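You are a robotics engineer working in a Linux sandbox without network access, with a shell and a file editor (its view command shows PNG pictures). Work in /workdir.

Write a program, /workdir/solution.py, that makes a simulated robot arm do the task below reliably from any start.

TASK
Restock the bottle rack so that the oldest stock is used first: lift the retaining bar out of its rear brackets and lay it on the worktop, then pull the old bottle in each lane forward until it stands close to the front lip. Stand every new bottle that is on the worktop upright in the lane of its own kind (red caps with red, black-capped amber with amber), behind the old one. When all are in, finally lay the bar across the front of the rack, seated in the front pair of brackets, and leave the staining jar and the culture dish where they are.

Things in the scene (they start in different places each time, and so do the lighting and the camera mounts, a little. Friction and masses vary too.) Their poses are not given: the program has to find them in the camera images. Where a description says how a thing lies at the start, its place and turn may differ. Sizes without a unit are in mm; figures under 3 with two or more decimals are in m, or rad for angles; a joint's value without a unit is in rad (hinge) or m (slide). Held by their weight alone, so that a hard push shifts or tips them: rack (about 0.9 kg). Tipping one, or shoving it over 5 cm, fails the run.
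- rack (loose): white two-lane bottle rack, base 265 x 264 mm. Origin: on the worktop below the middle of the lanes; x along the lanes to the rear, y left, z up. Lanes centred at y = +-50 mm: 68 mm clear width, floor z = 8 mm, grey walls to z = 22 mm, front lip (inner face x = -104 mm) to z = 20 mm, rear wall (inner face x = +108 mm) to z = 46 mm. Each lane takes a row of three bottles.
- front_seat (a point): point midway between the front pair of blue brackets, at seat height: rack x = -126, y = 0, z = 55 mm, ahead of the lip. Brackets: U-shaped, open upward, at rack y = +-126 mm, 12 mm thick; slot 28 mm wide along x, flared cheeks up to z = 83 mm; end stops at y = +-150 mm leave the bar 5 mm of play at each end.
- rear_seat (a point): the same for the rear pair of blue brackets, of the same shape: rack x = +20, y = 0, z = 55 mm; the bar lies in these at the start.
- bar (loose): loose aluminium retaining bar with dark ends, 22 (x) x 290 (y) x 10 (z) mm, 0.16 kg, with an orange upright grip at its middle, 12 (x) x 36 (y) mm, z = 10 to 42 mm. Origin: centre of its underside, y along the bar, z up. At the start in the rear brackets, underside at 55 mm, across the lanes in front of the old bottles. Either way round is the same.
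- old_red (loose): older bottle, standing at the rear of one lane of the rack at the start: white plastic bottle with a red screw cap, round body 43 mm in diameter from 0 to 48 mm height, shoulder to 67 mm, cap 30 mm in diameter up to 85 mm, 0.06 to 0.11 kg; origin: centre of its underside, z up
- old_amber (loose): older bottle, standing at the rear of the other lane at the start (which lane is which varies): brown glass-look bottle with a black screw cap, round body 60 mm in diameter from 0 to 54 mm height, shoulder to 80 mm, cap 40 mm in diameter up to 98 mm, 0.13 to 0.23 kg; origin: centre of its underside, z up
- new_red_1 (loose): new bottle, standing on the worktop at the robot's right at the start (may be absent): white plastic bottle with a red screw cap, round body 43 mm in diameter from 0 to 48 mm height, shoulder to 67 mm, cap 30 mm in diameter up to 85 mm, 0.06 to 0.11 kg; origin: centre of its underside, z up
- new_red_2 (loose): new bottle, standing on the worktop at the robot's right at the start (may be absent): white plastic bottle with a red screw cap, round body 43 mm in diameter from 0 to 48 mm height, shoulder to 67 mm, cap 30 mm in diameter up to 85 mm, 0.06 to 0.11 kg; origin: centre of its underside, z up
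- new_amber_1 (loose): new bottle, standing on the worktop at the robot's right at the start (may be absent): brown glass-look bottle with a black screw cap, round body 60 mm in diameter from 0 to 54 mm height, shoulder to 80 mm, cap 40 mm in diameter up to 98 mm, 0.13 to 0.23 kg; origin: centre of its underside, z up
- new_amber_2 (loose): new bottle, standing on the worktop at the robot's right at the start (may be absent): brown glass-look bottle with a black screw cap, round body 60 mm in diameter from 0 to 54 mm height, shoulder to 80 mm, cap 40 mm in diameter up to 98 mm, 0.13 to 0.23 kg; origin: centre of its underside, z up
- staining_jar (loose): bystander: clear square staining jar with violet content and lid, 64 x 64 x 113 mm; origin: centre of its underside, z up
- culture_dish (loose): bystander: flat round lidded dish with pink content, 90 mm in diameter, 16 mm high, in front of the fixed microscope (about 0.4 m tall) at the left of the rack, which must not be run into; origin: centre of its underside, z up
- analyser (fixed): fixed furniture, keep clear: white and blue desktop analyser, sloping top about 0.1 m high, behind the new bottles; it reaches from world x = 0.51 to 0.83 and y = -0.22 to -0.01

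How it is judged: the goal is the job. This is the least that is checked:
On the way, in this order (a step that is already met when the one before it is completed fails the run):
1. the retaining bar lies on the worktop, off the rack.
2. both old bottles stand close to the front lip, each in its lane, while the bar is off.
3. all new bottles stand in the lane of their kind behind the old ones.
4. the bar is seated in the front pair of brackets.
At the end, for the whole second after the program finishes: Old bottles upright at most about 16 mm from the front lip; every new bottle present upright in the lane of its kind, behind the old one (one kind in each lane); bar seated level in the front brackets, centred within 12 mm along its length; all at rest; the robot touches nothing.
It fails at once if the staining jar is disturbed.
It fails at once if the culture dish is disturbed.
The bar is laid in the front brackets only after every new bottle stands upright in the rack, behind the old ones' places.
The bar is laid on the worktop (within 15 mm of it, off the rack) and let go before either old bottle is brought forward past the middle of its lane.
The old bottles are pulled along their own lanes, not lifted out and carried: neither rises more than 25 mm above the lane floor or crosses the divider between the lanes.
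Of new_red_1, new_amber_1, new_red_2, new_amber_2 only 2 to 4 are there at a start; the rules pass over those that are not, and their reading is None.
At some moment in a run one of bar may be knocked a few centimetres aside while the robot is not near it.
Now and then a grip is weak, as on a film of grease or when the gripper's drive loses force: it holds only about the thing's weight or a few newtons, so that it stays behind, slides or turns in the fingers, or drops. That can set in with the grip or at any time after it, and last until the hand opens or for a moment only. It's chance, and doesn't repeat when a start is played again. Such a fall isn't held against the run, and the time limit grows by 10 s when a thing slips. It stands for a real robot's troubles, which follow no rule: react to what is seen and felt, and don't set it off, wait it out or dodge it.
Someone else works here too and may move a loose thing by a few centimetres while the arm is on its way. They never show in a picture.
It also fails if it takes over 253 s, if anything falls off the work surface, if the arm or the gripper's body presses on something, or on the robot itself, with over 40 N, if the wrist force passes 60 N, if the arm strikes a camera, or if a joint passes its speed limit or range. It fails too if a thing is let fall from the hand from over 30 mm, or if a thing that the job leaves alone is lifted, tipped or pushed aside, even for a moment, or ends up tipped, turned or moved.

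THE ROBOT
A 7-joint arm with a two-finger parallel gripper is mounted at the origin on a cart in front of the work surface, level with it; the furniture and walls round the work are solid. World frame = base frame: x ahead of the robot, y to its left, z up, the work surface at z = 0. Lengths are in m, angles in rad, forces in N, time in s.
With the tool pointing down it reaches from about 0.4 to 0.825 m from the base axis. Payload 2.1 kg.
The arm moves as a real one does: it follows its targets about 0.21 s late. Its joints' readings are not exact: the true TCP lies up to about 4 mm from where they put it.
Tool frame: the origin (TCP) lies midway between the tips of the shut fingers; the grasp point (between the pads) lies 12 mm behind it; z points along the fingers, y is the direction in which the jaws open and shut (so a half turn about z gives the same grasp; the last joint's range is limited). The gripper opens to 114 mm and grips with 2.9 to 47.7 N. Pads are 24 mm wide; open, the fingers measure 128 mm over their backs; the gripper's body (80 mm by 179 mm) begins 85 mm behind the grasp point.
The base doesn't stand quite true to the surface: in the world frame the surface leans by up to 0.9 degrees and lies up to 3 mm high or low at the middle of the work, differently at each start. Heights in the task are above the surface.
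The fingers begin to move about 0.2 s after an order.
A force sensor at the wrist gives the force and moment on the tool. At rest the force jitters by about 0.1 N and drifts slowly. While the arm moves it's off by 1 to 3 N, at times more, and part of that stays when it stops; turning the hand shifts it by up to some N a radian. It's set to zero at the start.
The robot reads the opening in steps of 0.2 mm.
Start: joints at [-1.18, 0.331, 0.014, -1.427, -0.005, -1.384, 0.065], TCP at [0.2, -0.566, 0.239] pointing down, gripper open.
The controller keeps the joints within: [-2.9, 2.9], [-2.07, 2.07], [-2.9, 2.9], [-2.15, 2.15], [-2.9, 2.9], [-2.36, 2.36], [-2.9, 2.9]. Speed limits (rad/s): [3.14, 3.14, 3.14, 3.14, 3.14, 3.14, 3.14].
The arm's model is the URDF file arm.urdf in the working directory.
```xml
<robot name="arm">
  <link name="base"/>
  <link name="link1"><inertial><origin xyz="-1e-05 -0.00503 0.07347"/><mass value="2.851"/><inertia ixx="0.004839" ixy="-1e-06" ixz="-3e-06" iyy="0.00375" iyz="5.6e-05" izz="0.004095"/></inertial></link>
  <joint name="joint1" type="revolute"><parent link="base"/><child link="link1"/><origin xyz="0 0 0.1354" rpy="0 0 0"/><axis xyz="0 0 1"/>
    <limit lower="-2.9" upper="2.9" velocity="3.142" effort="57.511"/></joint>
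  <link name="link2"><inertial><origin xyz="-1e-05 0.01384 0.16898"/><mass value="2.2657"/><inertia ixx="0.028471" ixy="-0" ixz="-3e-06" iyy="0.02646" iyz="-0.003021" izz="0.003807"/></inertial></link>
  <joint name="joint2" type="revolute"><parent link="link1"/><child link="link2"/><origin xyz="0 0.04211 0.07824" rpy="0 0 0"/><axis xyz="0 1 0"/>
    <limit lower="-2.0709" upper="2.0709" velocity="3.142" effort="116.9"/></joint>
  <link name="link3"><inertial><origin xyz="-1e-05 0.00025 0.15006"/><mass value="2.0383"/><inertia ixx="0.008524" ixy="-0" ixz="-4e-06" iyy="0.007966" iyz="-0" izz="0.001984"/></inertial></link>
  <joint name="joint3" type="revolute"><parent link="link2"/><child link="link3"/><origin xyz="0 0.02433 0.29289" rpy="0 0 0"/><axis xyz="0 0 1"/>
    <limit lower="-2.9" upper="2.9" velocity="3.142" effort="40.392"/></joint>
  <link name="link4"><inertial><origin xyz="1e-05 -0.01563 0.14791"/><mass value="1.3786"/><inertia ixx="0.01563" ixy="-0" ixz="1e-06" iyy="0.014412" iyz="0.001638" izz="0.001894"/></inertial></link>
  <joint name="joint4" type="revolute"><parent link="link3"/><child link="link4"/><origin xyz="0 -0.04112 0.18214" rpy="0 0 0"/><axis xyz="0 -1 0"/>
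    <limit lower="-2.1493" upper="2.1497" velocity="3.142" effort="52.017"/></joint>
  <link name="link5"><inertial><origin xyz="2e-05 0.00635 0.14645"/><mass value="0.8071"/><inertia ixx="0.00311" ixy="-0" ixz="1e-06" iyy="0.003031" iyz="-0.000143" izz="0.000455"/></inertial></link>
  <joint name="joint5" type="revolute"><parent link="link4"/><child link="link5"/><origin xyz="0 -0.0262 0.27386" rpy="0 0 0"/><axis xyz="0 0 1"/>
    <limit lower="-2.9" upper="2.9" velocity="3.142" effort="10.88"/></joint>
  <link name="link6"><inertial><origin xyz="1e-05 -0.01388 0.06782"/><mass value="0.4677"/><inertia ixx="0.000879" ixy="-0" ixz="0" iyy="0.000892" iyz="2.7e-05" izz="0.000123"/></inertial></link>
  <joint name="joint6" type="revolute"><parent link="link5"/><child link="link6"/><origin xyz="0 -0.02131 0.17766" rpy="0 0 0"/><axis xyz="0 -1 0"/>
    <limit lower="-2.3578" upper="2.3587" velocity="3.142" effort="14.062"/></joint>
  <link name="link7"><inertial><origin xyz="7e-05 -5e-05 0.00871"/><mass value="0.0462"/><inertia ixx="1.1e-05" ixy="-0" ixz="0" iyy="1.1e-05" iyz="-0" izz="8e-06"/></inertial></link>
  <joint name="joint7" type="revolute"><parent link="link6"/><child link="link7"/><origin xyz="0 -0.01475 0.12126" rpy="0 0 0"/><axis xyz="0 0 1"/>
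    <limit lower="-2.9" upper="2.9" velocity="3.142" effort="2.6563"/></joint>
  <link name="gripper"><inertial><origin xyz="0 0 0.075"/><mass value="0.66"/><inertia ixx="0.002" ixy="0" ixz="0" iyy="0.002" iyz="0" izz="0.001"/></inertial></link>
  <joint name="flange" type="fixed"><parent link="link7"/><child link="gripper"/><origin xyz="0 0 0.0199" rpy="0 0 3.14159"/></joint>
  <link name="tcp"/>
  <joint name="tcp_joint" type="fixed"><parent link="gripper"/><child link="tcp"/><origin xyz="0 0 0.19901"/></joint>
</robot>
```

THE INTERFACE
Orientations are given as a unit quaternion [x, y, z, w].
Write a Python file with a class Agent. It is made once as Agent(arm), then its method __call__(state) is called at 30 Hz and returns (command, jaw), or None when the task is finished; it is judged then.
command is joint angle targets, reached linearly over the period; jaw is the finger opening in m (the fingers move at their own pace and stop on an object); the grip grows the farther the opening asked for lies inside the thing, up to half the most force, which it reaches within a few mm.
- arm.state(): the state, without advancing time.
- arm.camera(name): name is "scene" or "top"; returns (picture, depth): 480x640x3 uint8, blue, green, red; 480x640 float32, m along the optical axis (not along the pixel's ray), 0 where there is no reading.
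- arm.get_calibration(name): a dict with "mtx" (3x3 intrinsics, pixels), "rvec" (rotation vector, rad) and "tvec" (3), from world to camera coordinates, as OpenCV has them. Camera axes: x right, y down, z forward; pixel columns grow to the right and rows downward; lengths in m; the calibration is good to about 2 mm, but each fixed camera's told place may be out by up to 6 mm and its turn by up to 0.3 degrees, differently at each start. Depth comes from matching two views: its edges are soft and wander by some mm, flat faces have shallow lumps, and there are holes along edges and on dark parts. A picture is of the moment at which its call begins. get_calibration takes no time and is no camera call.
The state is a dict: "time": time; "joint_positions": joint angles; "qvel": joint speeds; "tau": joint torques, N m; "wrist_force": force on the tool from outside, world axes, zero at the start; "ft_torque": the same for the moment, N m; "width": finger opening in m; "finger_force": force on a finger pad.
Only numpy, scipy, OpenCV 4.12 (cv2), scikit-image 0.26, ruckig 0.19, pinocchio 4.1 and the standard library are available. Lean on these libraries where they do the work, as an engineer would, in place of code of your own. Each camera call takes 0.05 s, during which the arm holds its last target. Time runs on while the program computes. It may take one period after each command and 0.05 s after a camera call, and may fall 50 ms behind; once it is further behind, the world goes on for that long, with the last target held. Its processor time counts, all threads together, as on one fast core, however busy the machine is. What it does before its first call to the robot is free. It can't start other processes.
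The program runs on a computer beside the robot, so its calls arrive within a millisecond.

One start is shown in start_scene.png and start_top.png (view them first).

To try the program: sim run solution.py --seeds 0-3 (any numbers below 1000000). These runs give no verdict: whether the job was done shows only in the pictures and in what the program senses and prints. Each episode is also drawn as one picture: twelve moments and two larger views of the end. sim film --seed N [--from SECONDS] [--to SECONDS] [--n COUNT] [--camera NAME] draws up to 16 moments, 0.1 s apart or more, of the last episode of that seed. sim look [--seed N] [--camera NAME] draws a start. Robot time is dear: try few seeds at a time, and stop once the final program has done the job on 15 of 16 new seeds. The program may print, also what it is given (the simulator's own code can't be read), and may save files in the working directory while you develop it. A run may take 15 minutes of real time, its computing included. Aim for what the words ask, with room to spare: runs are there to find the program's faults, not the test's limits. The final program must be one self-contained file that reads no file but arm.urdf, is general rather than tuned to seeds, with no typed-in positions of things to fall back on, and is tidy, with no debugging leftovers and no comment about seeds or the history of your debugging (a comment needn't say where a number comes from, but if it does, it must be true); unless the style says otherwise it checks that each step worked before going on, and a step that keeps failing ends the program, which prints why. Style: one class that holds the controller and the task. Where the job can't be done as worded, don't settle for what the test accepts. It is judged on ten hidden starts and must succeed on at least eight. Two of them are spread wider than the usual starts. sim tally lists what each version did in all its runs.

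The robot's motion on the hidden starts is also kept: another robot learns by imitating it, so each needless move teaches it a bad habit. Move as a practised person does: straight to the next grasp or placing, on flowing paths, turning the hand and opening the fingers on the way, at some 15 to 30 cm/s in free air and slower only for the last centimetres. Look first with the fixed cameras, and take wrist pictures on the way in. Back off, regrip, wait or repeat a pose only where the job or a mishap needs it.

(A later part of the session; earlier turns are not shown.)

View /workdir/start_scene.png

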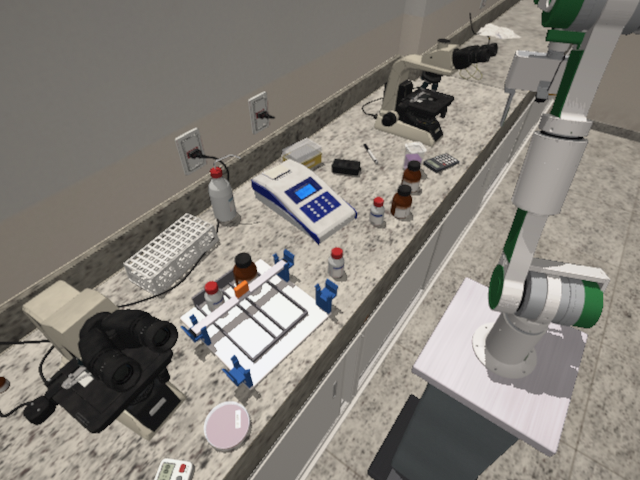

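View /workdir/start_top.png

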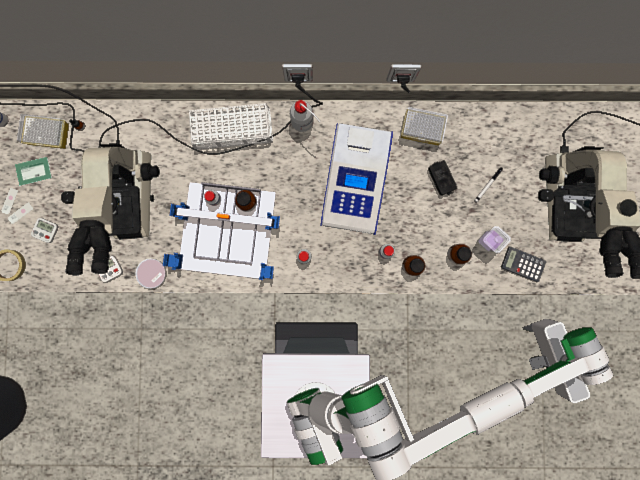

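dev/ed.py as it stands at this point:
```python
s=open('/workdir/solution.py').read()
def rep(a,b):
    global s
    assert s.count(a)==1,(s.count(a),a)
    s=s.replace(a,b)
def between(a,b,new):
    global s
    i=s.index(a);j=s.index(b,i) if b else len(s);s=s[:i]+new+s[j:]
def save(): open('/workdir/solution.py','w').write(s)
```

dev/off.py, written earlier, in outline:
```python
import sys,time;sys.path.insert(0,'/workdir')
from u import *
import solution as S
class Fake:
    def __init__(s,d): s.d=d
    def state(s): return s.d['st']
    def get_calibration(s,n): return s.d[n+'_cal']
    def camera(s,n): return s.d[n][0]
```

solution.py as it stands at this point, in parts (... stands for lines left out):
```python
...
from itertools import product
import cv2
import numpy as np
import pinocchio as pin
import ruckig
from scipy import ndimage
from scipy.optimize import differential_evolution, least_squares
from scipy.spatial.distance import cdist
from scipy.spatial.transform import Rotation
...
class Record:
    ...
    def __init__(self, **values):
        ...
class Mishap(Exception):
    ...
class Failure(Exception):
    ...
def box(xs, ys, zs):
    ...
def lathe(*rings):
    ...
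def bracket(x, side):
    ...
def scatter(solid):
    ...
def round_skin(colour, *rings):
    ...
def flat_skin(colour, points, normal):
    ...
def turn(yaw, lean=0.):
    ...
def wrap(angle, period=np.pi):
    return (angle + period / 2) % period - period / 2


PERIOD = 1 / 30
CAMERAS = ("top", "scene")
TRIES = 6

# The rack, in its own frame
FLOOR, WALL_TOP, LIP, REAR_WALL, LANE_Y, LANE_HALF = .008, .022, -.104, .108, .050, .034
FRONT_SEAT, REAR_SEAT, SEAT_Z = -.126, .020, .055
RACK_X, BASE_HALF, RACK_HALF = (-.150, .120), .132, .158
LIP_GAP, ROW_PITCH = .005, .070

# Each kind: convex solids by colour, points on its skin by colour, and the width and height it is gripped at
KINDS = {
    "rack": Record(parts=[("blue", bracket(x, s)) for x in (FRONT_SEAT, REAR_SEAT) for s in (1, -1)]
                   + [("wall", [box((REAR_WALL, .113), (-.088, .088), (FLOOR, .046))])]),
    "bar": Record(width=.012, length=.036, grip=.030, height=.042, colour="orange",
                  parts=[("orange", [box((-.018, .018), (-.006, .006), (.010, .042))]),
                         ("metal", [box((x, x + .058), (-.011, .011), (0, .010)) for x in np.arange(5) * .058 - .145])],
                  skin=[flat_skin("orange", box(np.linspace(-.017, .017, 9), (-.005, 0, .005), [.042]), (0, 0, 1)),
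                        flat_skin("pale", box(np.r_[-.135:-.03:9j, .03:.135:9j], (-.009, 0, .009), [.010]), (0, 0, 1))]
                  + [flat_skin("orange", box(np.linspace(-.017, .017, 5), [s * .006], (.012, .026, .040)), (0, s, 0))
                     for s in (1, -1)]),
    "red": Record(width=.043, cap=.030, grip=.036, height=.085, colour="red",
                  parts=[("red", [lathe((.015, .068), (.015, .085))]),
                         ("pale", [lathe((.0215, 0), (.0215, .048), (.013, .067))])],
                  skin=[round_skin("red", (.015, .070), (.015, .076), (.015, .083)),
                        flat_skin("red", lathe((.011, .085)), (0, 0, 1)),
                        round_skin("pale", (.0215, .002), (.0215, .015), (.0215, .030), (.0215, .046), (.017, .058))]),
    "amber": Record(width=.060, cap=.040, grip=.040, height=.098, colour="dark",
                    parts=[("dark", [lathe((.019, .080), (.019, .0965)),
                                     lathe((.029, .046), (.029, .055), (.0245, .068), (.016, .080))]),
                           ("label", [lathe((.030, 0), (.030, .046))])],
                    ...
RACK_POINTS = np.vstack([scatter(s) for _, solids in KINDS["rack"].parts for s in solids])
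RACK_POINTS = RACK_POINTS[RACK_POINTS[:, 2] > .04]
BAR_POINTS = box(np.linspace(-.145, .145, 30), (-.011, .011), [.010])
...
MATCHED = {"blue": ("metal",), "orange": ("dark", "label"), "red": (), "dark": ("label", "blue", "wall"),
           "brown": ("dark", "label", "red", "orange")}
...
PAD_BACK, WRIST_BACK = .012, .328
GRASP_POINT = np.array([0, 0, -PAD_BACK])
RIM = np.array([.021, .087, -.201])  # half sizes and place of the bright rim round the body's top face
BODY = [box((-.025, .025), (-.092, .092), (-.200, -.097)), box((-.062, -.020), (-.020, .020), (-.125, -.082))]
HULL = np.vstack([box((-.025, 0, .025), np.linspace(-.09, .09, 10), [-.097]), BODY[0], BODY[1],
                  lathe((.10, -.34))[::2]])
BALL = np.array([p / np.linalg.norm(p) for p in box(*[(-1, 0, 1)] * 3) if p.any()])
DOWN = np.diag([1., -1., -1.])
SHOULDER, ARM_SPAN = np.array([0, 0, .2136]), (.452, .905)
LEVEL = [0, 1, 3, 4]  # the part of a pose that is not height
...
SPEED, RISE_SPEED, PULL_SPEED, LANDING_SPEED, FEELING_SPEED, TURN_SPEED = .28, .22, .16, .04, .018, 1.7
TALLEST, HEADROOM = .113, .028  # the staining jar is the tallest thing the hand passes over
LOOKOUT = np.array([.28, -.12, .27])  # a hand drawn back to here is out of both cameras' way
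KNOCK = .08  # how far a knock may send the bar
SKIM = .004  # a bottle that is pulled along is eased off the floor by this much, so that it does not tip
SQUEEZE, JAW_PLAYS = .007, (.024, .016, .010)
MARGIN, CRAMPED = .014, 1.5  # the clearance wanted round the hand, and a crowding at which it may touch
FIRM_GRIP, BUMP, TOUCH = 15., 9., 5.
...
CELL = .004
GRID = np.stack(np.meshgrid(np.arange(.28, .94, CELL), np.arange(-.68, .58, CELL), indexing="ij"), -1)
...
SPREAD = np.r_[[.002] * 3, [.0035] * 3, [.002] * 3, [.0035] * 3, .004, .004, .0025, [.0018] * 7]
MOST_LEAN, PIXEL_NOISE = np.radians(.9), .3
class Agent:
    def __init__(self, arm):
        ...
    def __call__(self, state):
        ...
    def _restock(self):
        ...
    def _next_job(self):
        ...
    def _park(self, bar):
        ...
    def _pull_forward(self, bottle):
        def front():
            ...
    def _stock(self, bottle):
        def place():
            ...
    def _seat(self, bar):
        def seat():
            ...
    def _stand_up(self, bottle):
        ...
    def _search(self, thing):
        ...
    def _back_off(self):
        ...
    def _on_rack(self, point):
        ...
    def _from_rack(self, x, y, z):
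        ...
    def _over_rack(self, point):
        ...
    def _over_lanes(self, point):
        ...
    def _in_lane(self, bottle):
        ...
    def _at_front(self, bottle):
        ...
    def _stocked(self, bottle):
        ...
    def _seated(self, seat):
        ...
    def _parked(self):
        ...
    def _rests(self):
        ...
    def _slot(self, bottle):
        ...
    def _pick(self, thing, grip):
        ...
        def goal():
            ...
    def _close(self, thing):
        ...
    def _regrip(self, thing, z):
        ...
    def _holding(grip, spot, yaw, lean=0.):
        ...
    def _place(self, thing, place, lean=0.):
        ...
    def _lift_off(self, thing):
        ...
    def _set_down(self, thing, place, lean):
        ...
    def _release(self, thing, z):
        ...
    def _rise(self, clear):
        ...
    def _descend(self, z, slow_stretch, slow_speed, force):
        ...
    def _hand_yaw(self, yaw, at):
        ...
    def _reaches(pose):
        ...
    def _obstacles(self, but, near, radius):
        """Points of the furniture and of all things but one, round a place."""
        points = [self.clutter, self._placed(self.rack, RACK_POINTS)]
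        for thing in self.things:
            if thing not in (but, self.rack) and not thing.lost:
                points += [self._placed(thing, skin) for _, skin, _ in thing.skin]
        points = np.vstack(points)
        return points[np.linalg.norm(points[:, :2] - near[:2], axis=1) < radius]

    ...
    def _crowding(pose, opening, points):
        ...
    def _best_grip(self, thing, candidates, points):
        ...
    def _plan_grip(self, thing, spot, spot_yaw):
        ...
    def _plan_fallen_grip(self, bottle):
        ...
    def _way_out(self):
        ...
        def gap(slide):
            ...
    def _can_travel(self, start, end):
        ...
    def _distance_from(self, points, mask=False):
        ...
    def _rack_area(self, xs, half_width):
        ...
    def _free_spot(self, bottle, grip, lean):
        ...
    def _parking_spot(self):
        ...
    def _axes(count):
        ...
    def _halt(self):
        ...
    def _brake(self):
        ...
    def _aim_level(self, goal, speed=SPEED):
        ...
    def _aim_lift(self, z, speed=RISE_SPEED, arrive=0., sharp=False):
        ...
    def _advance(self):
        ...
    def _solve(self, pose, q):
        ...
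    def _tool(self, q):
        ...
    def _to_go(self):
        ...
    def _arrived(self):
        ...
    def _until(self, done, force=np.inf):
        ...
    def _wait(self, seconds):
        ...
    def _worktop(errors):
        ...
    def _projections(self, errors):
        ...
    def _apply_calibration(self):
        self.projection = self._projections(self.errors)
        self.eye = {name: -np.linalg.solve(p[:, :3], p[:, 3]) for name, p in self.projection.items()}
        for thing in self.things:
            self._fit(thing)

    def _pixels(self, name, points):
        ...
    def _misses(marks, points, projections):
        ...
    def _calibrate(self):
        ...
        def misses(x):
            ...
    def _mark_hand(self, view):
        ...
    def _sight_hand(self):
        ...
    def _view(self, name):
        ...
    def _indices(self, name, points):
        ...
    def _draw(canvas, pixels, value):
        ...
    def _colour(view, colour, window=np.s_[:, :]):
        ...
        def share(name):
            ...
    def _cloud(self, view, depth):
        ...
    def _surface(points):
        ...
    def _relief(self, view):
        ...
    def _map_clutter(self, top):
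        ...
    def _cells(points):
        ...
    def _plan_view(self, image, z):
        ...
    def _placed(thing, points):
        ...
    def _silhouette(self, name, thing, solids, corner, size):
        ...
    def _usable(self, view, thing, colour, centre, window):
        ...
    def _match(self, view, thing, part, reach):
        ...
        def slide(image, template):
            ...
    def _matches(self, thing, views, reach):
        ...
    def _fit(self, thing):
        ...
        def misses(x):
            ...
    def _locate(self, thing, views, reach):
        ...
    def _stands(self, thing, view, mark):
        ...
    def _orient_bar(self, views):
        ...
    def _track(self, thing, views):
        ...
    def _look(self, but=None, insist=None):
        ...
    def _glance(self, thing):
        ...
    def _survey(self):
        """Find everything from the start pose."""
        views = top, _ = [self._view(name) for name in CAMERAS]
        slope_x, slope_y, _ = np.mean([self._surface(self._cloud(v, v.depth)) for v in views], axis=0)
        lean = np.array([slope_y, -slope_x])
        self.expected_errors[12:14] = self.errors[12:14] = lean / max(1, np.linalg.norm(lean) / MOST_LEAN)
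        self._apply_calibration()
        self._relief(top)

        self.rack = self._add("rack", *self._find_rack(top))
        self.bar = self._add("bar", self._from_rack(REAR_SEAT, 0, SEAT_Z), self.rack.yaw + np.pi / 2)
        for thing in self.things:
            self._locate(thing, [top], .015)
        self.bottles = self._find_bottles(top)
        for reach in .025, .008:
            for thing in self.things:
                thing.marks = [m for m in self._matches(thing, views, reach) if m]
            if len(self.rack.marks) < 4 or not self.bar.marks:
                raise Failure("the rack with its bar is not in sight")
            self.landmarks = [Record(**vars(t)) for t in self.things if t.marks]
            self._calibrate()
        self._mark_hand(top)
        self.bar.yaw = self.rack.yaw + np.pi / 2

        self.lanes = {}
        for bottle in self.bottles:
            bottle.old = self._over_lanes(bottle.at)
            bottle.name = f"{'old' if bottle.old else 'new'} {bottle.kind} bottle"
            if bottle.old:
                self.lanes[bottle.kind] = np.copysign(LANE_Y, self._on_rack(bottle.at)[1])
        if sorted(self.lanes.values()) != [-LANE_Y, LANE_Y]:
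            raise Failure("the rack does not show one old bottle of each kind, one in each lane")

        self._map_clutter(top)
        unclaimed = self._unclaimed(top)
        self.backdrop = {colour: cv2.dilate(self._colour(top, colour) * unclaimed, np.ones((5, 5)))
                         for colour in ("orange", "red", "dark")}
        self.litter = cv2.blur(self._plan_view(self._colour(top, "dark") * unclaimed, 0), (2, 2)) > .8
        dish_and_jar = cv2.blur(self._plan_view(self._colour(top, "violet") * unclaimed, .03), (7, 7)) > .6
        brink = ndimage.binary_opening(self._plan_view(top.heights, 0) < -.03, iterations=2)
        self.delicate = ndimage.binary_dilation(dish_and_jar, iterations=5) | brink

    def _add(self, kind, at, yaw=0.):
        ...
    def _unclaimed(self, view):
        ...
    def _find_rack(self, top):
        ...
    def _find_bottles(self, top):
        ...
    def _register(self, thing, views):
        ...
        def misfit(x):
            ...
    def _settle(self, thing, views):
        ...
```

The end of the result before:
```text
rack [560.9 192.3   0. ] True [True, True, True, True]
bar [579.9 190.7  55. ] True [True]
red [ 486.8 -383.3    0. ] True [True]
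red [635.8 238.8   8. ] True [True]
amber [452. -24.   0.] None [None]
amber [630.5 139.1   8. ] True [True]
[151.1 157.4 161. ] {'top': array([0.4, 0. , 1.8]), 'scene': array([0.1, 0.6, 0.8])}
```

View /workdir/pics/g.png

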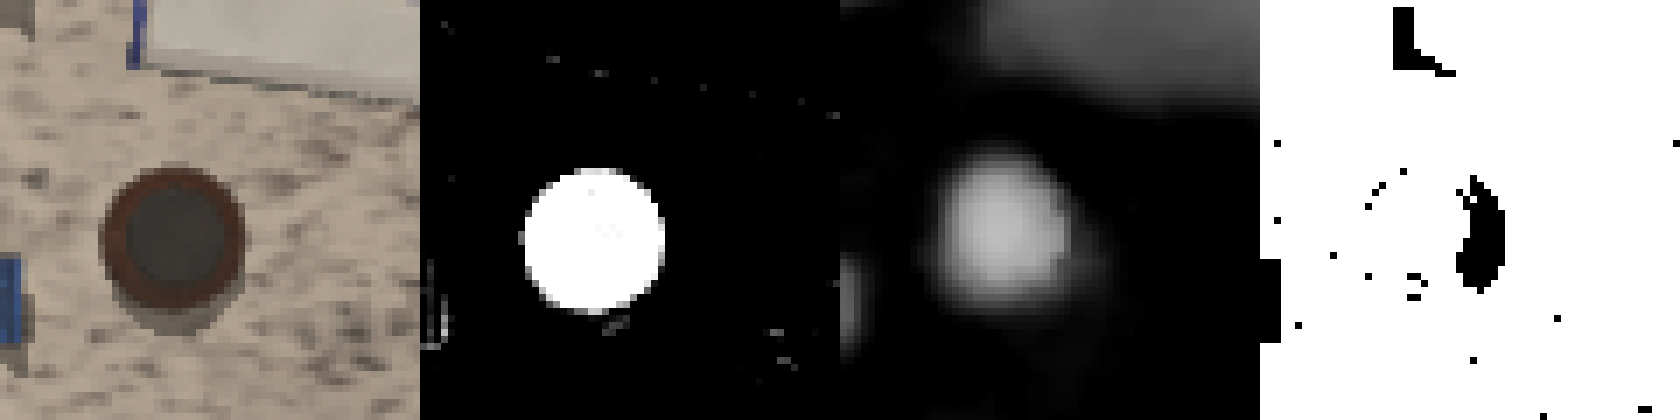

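```bash
cd /workdir; cat dev/grab.py; ls data | head -30; du -sh data; df -h . | tail -1
```

```text
import numpy as np, pickle, time, os
class Agent:
    def __init__(s, arm):
        s.arm=arm
    def __call__(s, st):
        d={'st':st}
        for n in ('top','scene'):
            d[n]=[s.arm.camera(n) for _ in range(3)]
            d[n+'_cal']=s.arm.get_calibration(n)
        k=len(os.listdir('/workdir/data'))
        pickle.dump(d,open('/workdir/data/g%03d.pkl'%k,'wb'))
        print(k)
        return None
fly12.pkl
g000.pkl
g001.pkl
g002.pkl
g003.pkl
g004.pkl
g005.pkl
g006.pkl
g007.pkl
g008.pkl
g009.pkl
g010.pkl
g011.pkl
run_11894.pkl
run_11894.pkl.0
run_11894.pkl.1
run_11894.pkl.2
run_13842.pkl
run_13842.pkl.0
run_13842.pkl.1
run_27927.pkl
run_27927.pkl.0
run_27927.pkl.1
run_31362.pkl
run_31362.pkl.0
run_31362.pkl.1
run_31363.pkl
run_31363.pkl.0
run_31363.pkl.1
run_32368.pkl
2.1G	data
/dev/vda        252G  4.8G   77G   6% /
```

```bash
cd /workdir; sed -e 's/range(3)/range(1)/' -e "s#k=len(os.listdir('/workdir/data'))#k=len([f for f in os.listdir('/workdir/data') if f[0]=='g'])#" dev/grab.py > dev/grab1.py; time sim run dev/grab1.py --seeds 100-135 | grep -v '^  ' | tail -5; ls data/g* | wc -l
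```

```text
seed 132: ran (1.4 s)
seed 133: ran (1.4 s)
seed 134: ran (1.4 s)
seed 135: ran (1.4 s)
36 run
48

real	1m13.623s
user	0m0.039s
sys	0m0.004s
```

```bash
cd /workdir/dev; python3 - <<'E'
from ed import *
rep('("label", [lathe((.030, 0), (.030, .046))])','("label", [lathe((.0285, 0), (.0285, .046))])')
save()
E
cd ..; cat > dev/sv.py <<'E'
from off import *
ol=S.Agent._locate;log=[]
def loc(s,t,v,r):
    x=ol(s,t,v,r)
    if not x: log.append((t.kind,(t.at*1e3).round(),x))
    return x
S.Agent._locate=loc
T=[]
for i in range(int(sys.argv[1]),int(sys.argv[2])):
    d=load(i);a=S.Agent(Fake(d));a.state=d['st'];log.clear()
    try:
        a._survey();a.pose=np.array([.5,.2,.1,0,0]);n=[len(t.marks) for t in a.things];f=[round(a._fit(t),1) for t in a.things];sp,yaw=a._parking_spot();a._add('bar',sp,yaw)
        print(i,'new',sum(not b.old for b in a.bottles),n,np.array(f),'hand',len(a.hand_marks),'rack',a.rack.at[:2]*1e3,'%.0f'%np.degrees(a.rack.yaw),'r %.2f'%np.linalg.norm(sp),log)
    except S.Failure as e: print(i,'FAIL',e,log)
    T.append(overlay(a,d['top'][0][0],'top',2)[230:610,330:1090])
for k in range(0,len(T),12):
    U=T[k:k+12];U+=[0*U[0]]*(12-len(U));cv2.imwrite('pics/s%d.png'%(k//12),np.vstack([np.hstack(U[i:i+3]) for i in range(0,12,3)]))
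E
python3 dev/sv.py 0 48
```

```text
0 new 2 [8, 2, 2, 2, 2, 2] [0.9 0.7 0.4 0.2 0.1 0.4] hand 1 rack [534.7 265.8] -8 r 0.74 []
1 new 4 [8, 1, 2, 2, 2, 2, 2, 2] [1.3 0.  0.4 0.3 0.2 0.5 0.5 0.4] hand 1 rack [538.2 271.4] 8 r 0.74 []
2 new 3 [8, 2, 2, 2, 2, 2, 2] [1.5 0.5 0.3 0.4 0.3 0.2 0.4] hand 1 rack [526.4 198.8] -7 r 0.76 []
3 new 3 [8, 2, 2, 2, 2, 2, 2] [1.6 0.7 0.7 0.3 0.4 0.6 0.3] hand 1 rack [530.1 274.7] 2 r 0.73 []
4 new 2 [8, 1, 2, 2, 2, 2] [1.7 0.  0.4 0.7 0.1 0.6] hand 1 rack [603.6 170.7] -7 r 0.64 [('amber', array([812.,  44.,   0.]), False)]
5 new 2 [8, 2, 2, 2, 2, 2] [1.3 0.6 0.4 0.8 0.5 0.4] hand 1 rack [587.8 205.8] -4 r 0.71 [('bar', array([612., 207.,  55.]), False), ('amber', array([820.,  52.,   0.]), False)]
6 new 3 [8, 2, 2, 2, 2, 2, 2] [2.1 0.6 0.6 0.4 0.1 0.4 0.1] hand 1 rack [528.7 211.2] -2 r 0.76 [('rack', array([520., 208.,   0.]), None)]
7 new 3 [8, 1, 2, 2, 2, 2, 2] [2.6 0.  0.1 0.1 1.4 0.7 0.7] hand 1 rack [532.9 181.1] -5 r 0.77 [('amber', array([824.,  48.,   0.]), False)]
8 new 3 [8, 2, 2, 2, 2, 2, 2] [1.5 0.6 0.3 0.5 0.5 0.3 0.5] hand 1 rack [568.4 238.4] 5 r 0.75 [('amber', array([820.,  36.,   0.]), False)]
9 new 2 [8, 1, 2, 2, 2, 2] [1.8 0.  0.1 0.2 0.1 0.2] hand 1 rack [503. 282.] -6 r 0.73 []
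10 new 3 [8, 2, 2, 2, 2, 2, 2] [1.5 0.8 0.3 0.7 0.3 0.4 0.3] hand 1 rack [566.4 227.3] 5 r 0.76 [('amber', array([824.,  48.,   0.]), False)]
11 new 4 [8, 2, 2, 2, 2, 2, 2, 2] [1.2 1.3 0.1 0.3 0.2 0.3 0.4 0.5] hand 1 rack [539.8 244.1] -8 r 0.75 []
12 new 3 [8, 2, 2, 2, 2, 2, 2] [1.6 0.7 0.5 0.7 0.2 0.4 0.4] hand 1 rack [527.2 176.5] 2 r 0.77 [('amber', array([824.,  60.,   0.]), False)]
13 new 2 [8, 1, 2, 2, 2, 2] [1.7 0.  0.4 0.4 0.7 0.2] hand 1 rack [567.6 246.4] -3 r 0.75 []
14 new 2 [8, 1, 2, 2, 2, 2] [1.4 0.  0.2 0.2 0.6 0.3] hand 1 rack [513.3 285.3] 6 r 0.74 [('amber', array([824.,  48.,   0.]), False)]
15 new 4 [8, 2, 2, 2, 2, 2, 2, 2] [1.6 0.6 0.8 0.4 0.6 0.4 0.5 0.3] hand 1 rack [556.  261.8] -8 r 0.62 []
16 new 4 [8, 2, 2, 2, 2, 2, 2, 2] [1.2 0.4 0.  0.  0.4 0.4 0.2 0.4] hand 1 rack [535.  217.7] -1 r 0.75 []
17 new 3 [8, 2, 2, 2, 2, 2, 2] [1.  0.9 0.2 0.3 0.7 0.2 0.3] hand 1 rack [564.9 281.3] 4 r 0.57 [('amber', array([820.,  40.,   0.]), False)]
18 new 3 [8, 2, 2, 2, 2, 2, 2] [1.4 0.3 0.4 0.5 0.5 0.5 0.3] hand 1 rack [549.  240.5] -6 r 0.75 []
19 new 2 [8, 1, 2, 2, 2, 2] [1.9 0.  0.6 0.2 0.6 0.8] hand 1 rack [605.1 194.1] 0 r 0.72 [('amber', array([828.,  48.,   0.]), False)]
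20 new 3 [8, 1, 2, 2, 2, 2, 2] [1.6 0.  0.2 0.4 0.4 0.4 0.3] hand 1 rack [592.1 168.2] -3 r 0.67 [('amber', array([824.,  16.,   0.]), False)]
21 new 3 [8, 2, 2, 2, 2, 2, 2] [1.9 0.6 0.8 0.5 0.3 0.5 0.4] hand 1 rack [552.6 169.3] -3 r 0.76 []
22 new 3 [8, 2, 2, 2, 2, 2, 2] [1.1 0.3 0.2 0.3 0.3 0.3 0.5] hand 1 rack [556.  227.5] 0 r 0.75 []
23 new 2 [8, 2, 2, 2, 2, 2] [1.5 0.4 0.2 0.6 0.5 0.4] hand 1 rack [499.  237.1] 3 r 0.74 []
24 new 4 [8, 1, 2, 2, 2, 2, 2, 2] [2.4 0.  0.1 0.3 0.7 0.6 0.5 0.5] hand 1 rack [595.5 163.7] 2 r 0.77 []
25 new 4 [8, 1, 2, 2, 2, 2, 2, 1] [1.7 0.  0.4 0.5 0.3 0.1 0.3 0. ] hand 1 rack [599.3 196.2] 4 r 0.76 [('amber', array([812.,  32.,   0.]), False)]
26 new 2 [8, 2, 2, 2, 2, 2] [1.8 2.  0.2 0.1 0.1 0.3] hand 1 rack [511.3 286.7] -8 r 0.73 []
27 new 4 [8, 2, 2, 2, 2, 2, 2, 2] [3.2 0.5 0.4 0.2 1.  0.1 0.2 0.2] hand 1 rack [597.5 181.1] 5 r 0.70 [('amber', array([820.,  32.,   0.]), False)]
28 new 4 [8, 1, 2, 2, 2, 2, 2, 2] [2.1 0.  0.2 0.3 0.3 0.5 0.6 0.3] hand 1 rack [579.  223.8] 8 r 0.76 []
29 new 4 [8, 2, 2, 2, 2, 2, 2, 2] [1.3 0.4 0.5 0.7 0.1 0.7 0.2 0.2] hand 1 rack [558.8 224.8] -2 r 0.76 []
30 new 4 [8, 1, 2, 2, 2, 2, 2, 2] [1.7 0.  0.5 0.3 0.2 0.4 0.4 0.3] hand 1 rack [560.2 212. ] -5 r 0.68 []
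31 new 3 [8, 2, 2, 2, 2, 1, 2] [1.3 0.6 0.2 0.2 0.5 0.  0.2] hand 1 rack [525.7 236.7] -6 r 0.75 []
32 new 2 [8, 2, 2, 2, 2, 2] [1.4 0.9 0.6 0.4 0.5 0.3] hand 1 rack [546.3 211.7] 3 r 0.75 [('amber', array([816.,  40.,   0.]), False)]
33 new 2 [8, 2, 2, 2, 2, 2] [1.3 0.4 0.6 0.3 0.2 0.3] hand 1 rack [504.5 222.4] 1 r 0.74 []
34 new 3 [8, 1, 2, 2, 2, 2, 2] [1.9 0.  1.  0.4 0.3 0.3 0.3] hand 1 rack [550.4 218.4] -5 r 0.75 []
35 new 2 [8, 2, 2, 2, 2, 2] [1.9 1.5 0.3 0.1 0.1 0.4] hand 1 rack [549.1 244. ] -5 r 0.77 []
36 new 4 [8, 1, 2, 2, 2, 2, 2, 2] [1.3 0.  0.1 0.2 0.5 0.5 0.5 0.4] hand 1 rack [596.8 213.6] 4 r 0.71 []
37 new 4 [4, 1, 2, 2, 2, 2, 2, 2] [3.1 0.  0.2 0.1 0.4 0.3 0.4 0.5] hand 1 rack [530.5 174.7] -5 r 0.77 [('rack', array([536., 168.,   0.]), None)]
38 new 4 [8, 2, 2, 2, 2, 2, 2, 2] [2.3 0.6 0.3 0.4 0.3 0.1 0.6 0.4] hand 1 rack [522.7 173.8] 8 r 0.73 []
39 new 2 [8, 2, 2, 2, 2, 2] [1.5 0.4 0.3 0.3 0.4 0.5] hand 1 rack [503.9 211.1] 7 r 0.74 []
40 new 3 [8, 1, 2, 2, 2, 2, 2] [1.7 0.  0.3 0.4 0.4 0.6 0.1] hand 1 rack [586.9 221.1] -2 r 0.72 []
41 new 3 [8, 1, 2, 2, 2, 2, 1] [1.7 0.  0.3 0.3 0.  0.4 0. ] hand 1 rack [568.8 196.2] 7 r 0.50 []
42 new 4 [6, 2, 2, 2, 2, 2, 2, 2] [1.5 0.3 0.3 0.1 0.3 0.5 0.8 0.6] hand 1 rack [513.7 217.1] -2 r 0.75 [('amber', array([824.,  68.,   0.]), False)]
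43 new 2 [8, 1, 2, 2, 2, 2] [1.3 0.  0.3 0.1 0.4 0.4] hand 1 rack [553.1 200.6] 7 r 0.75 []
44 new 4 [8, 2, 2, 2, 2, 2, 2, 2] [1.3 0.7 0.9 0.1 0.4 0.4 0.4 0.3] hand 1 rack [583.8 187.7] -6 r 0.77 [('amber', array([812.,  44.,   0.]), False)]
45 new 3 [8, 1, 2, 2, 2, 2, 2] [1.2 0.  0.4 0.4 0.3 0.4 0.6] hand 1 rack [517.5 254.8] 1 r 0.75 []
46 new 2 [8, 1, 2, 2, 2, 2] [1.  0.  0.4 0.3 0.5 0.3] hand 1 rack [515.9 206.9] 5 r 0.75 []
47 new 2 [8, 1, 2, 2, 2, 2] [1.8 0.  0.3 0.5 0.9 0.3] hand 1 rack [522.5 189.7] 9 r 0.76 []
```

```bash
cd /workdir; cat > dev/t2.py <<'E'
from off import *
T=[]
for i in map(int,sys.argv[1:]):
    d=load(i);a=S.Agent(Fake(d));a.state=d['st'];a._survey();top=a._view('top');a._relief(top);sc=a._view('scene')
    u,v=a._indices('top',a.rack.at+(0,0,.05));w=np.s_[v-65:v+75,u-70:u+70];at,yaw=a._find_rack(top)
    print(i,top.white,'coarse err',(at-a.rack.at)*1e3,np.degrees(yaw-a.rack.yaw),[[m if not m else 1 for m in a._matches(t,[top,sc],.012)] for t in a.things[:2]],a._on_rack(a.bar.at)*1e3)
    ims=[top.picture[w]]+[np.dstack([a._colour(top,c)[w]*255]*3) for c in('blue','orange')]
    T.append(np.hstack([cv2.resize(np.hstack(ims).astype(np.uint8),None,fx=3,fy=3,interpolation=0),overlay(a,top.picture,'top')[w[0].start*3:w[0].stop*3,w[1].start*3:w[1].stop*3]]))
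cv2.imwrite('pics/g.png',np.vstack(T))
E
python3 dev/t2.py 5 6 37 42
```

View /workdir/pics/g.png

```text
5 [195.5 196.8 194. ] coarse err [4.2 2.2 0. ] -0.3248490141068173 [[1, 1, 1, 1, 1, 1, 1, 1], [1, 1]] [18.7 -1.  55. ]
6 [179.5 173.4 169. ] coarse err [-0.7 -3.2  0. ] 0.03927551950341506 [[1, 1, 1, 1, 1, 1, 1, 1], [1, 1]] [22.6  1.  55. ]
37 [172.7 177.7 178. ] coarse err [ 5.5 -6.7  0. ] -0.5502060467407847 [[1, 1, None, 1, 1, 1, 1, 1], [1, 1]] [20.1  0.6 55. ]
42 [187.5 181.9 176. ] coarse err [-1.7 -1.1  0. ] -0.4865196741267494 [[1, 1, 1, 1, 1, 1, None, None], [1, 1]] [21.2 -0.3 55. ]
```

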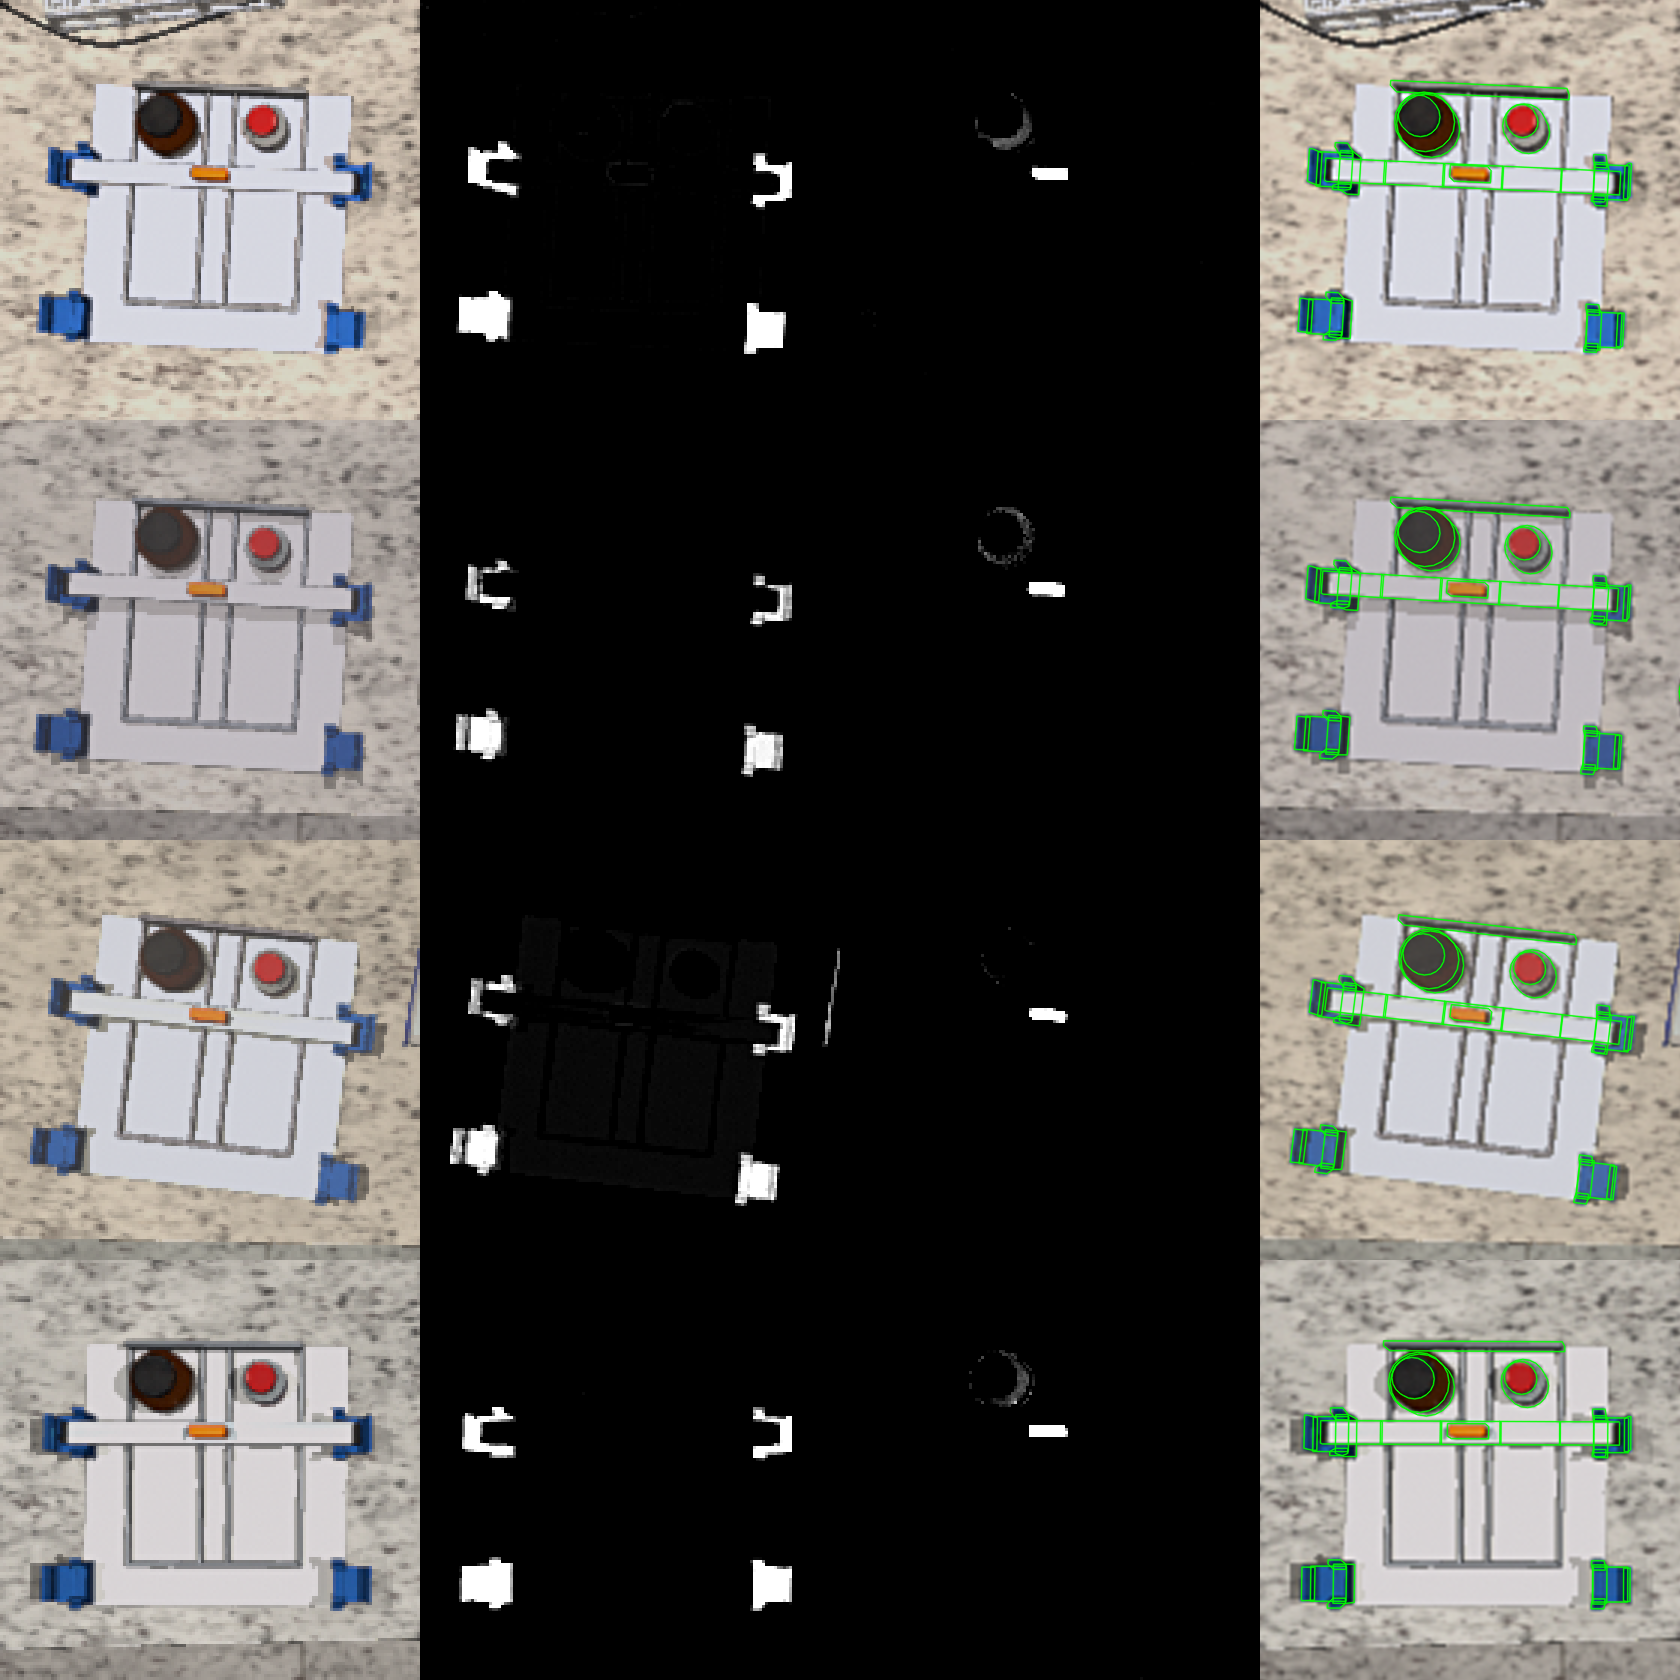

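```bash
cd /workdir/dev; python3 - <<'E'
from ed import *
rep('''        for thing in self.things:
            self._locate(thing, [top], .015)
        self.bottles = self._find_bottles(top)
        for reach in .025, .008:
''','''        for thing in self.bar, self.rack:
            self._locate(thing, [top], .018)
        self.bottles = self._find_bottles(top)
        for reach in .025, .012, .008:
''')
rep('''            raise Failure("the rack does not show one old bottle of each kind, one in each lane")
''','''            raise Failure("the rack does not show one old bottle of each kind, one in each lane")
        if len(self.bottles) < 4:
            raise Failure("fewer than two new bottles are in sight")
''')
save()
E
cd ..; python3 dev/sv.py 0 48 | grep -v "\[8,.*\[\]$" | cut -c1-200; cat > dev/t3.py <<'E'
from off import *
for i in range(48):
    d=load(i);a=S.Agent(Fake(d));a.state=d['st'];a._survey();o=[]
    for n in S.CAMERAS:
        v=a._view(n);r={}
        for t in a.things[1:]:
            u,w=a._indices(n,a._placed(t,np.array([0,0,t.height])));p=v.picture[w,u]/v.white;b,g,rr=p
            x={'amber':max(b,g),'red':(rr-g-2*max(g-b,0))/(rr+.1),'bar':min(rr-g,1.6*(g-b))/(rr+.1)}[t.kind];r.setdefault(t.kind,[]).append(x)
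        o+=[max(r['amber']),min(r['red']),r['bar'][0],v.white.mean()/100]
    print(i,(np.array(o)*100).astype(int))
E
python3 dev/t3.py
```

```text
4 new 2 [8, 1, 2, 2, 2, 2] [1.8 0.  0.4 0.7 0.2 0.6] hand 1 rack [603.5 170.7] -7 r 0.64 [('amber', array([812.,  44.,   0.]), False)]
5 new 2 [8, 2, 2, 2, 2, 2] [1.3 0.6 0.4 0.7 0.5 0.4] hand 1 rack [587.8 205.7] -4 r 0.71 [('bar', array([612., 207.,  55.]), False), ('amber', array([820.,  52.,   0.]), False)]
7 new 3 [7, 1, 2, 2, 2, 2, 2] [2.7 0.  0.2 0.4 1.4 0.6 0.5] hand 1 rack [532.9 180.8] -5 r 0.77 [('amber', array([824.,  48.,   0.]), False)]
8 new 3 [8, 2, 2, 2, 2, 2, 2] [1.5 0.6 0.3 0.5 0.5 0.3 0.5] hand 1 rack [568.3 238.3] 5 r 0.75 [('amber', array([820.,  36.,   0.]), False)]
10 new 3 [8, 2, 2, 2, 2, 2, 2] [1.5 0.8 0.3 0.7 0.3 0.4 0.4] hand 1 rack [566.3 227.4] 5 r 0.76 [('amber', array([824.,  48.,   0.]), False)]
12 new 3 [8, 2, 2, 2, 2, 2, 2] [1.5 0.7 0.5 0.7 0.2 0.4 0.3] hand 1 rack [527.2 176.6] 2 r 0.76 [('amber', array([824.,  60.,   0.]), False)]
14 new 2 [8, 1, 2, 2, 2, 2] [1.3 0.  0.2 0.2 0.6 0.3] hand 1 rack [513.2 285.3] 6 r 0.74 [('amber', array([824.,  48.,   0.]), False)]
15 new 4 [7, 2, 2, 2, 2, 2, 2, 2] [2.7 0.7 0.9 0.5 0.3 0.4 0.4 0.3] hand 1 rack [556.  261.6] -8 r 0.62 []
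17 new 3 [8, 2, 2, 2, 2, 2, 2] [1.  0.9 0.2 0.3 0.6 0.3 0.3] hand 1 rack [564.9 281.4] 4 r 0.57 [('amber', array([820.,  40.,   0.]), False)]
19 new 2 [8, 1, 2, 2, 2, 2] [1.8 0.  0.6 0.2 0.6 0.8] hand 1 rack [605.1 194.1] 0 r 0.72 [('amber', array([828.,  48.,   0.]), False)]
20 new 3 [8, 1, 2, 2, 2, 2, 2] [1.8 0.  0.2 0.4 0.3 0.4 0.2] hand 1 rack [592.  168.2] -3 r 0.67 [('amber', array([824.,  16.,   0.]), False)]
25 new 4 [8, 1, 2, 2, 2, 2, 2, 1] [1.7 0.  0.5 0.4 0.3 0.1 0.4 0. ] hand 1 rack [599.2 196.3] 4 r 0.76 [('amber', array([812.,  32.,   0.]), False)]
27 new 4 [8, 2, 2, 2, 2, 2, 2, 2] [3.2 0.5 0.4 0.1 1.1 0.1 0.2 0.2] hand 1 rack [597.5 181.1] 5 r 0.70 [('amber', array([820.,  32.,   0.]), False)]
32 new 2 [8, 2, 2, 2, 2, 2] [1.3 0.9 0.6 0.4 0.5 0.2] hand 1 rack [546.2 211.7] 3 r 0.75 [('amber', array([816.,  40.,   0.]), False)]
37 new 4 [4, 1, 2, 2, 2, 2, 2, 2] [3.1 0.  0.2 0.1 0.4 0.3 0.4 0.6] hand 1 rack [530.6 174.7] -5 r 0.77 [('rack', array([536., 168.,   0.]), False)]
42 new 4 [6, 2, 2, 2, 2, 2, 2, 2] [1.5 0.3 0.3 0.1 0.2 0.5 0.8 0.7] hand 1 rack [513.7 217.1] -2 r 0.74 [('amber', array([824.,  68.,   0.]), False)]
44 new 4 [8, 2, 2, 2, 2, 2, 2, 2] [1.3 0.8 0.8 0.1 0.4 0.4 0.4 0.3] hand 1 rack [583.8 187.7] -6 r 0.77 [('amber', array([812.,  44.,   0.]), False)]
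0 [ 23  72  44 180  37  53  37 174]
1 [ 22  71  48 173  25  64  43 181]
2 [ 23  69  46 182  23  65  46 173]
3 [ 25  72  44 181  24  63  43 173]
4 [ 22  71  37 201  32  56  40 194]
5 [ 21  74  37 195  23  66  39 216]
6 [ 35  60  31 173  33  55  37 198]
7 [ 21  73  40 166  46  57  38 199]
8 [ 22  72  34 197  32  55  35 200]
9 [ 35  60  44 181  38  51  33 178]
10 [ 22  73  32 188  24  64  39 202]
11 [ 21  72  51 173  24  64  45 150]
12 [ 22  73  44 193  24  66  43 200]
13 [ 33  61  41 178  24  64  45 170]
14 [ 24  72  37 196  22  65  41 184]
15 [ 39  54  33 187  23  65  44 170]
16 [ 21  71  51 173  23  65  43 163]
17 [ 22  73  39 173  22  64  40 195]
18 [ 23  72  48 182  24  64  44 165]
19 [ 24  73  40 192  32  56  36 200]
20 [ 23  72  43 164  23  66  44 158]
21 [ 23  70  44 182  23  63  45 174]
22 [ 21  73  52 157  23  64  46 172]
23 [ 25  71  49 169  23  67  45 135]
24 [ 30  61  42 179  23  66  45 183]
25 [ 22  72  34 192  23  64  41 197]
26 [ 21  74  48 167  31  42  31 171]
27 [ 21  71  41 191  31  58  40 197]
28 [ 34  45  32 193  24  64  43 186]
29 [ 24  68  46 183  38  37  37 158]
30 [ 22  74  42 167  33  55  39 191]
31 [ 30  70  44 184  22  66  45 174]
32 [ 21  71  36 196  22  66  40 179]
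33 [ 35  57  45 169  24  65  44 153]
34 [ 42  51  37 163  23  64  44 186]
35 [ 24  73  50 172  24  65  46 170]
36 [ 23  73  42 189  23  65  42 187]
37 [ 37  58  34 176  34  55  39 171]
38 [ 22  70  42 173  32  56  40 184]
39 [ 31  64  47 159  36  53  38 178]
40 [ 23  71  47 186  24  64  45 169]
41 [ 44  74  47 159  70  63  42 188]
42 [ 21  72  40 181  38  51  34 197]
43 [ 22  72  48 169  22  66  46 152]
44 [ 23  75  39 159  24  65  40 192]
45 [ 35  55  43 176  23  66  45 171]
46 [ 40  72  45 186  22  66  46 161]
47 [ 32  60  48 171  35  54  33 169]
```

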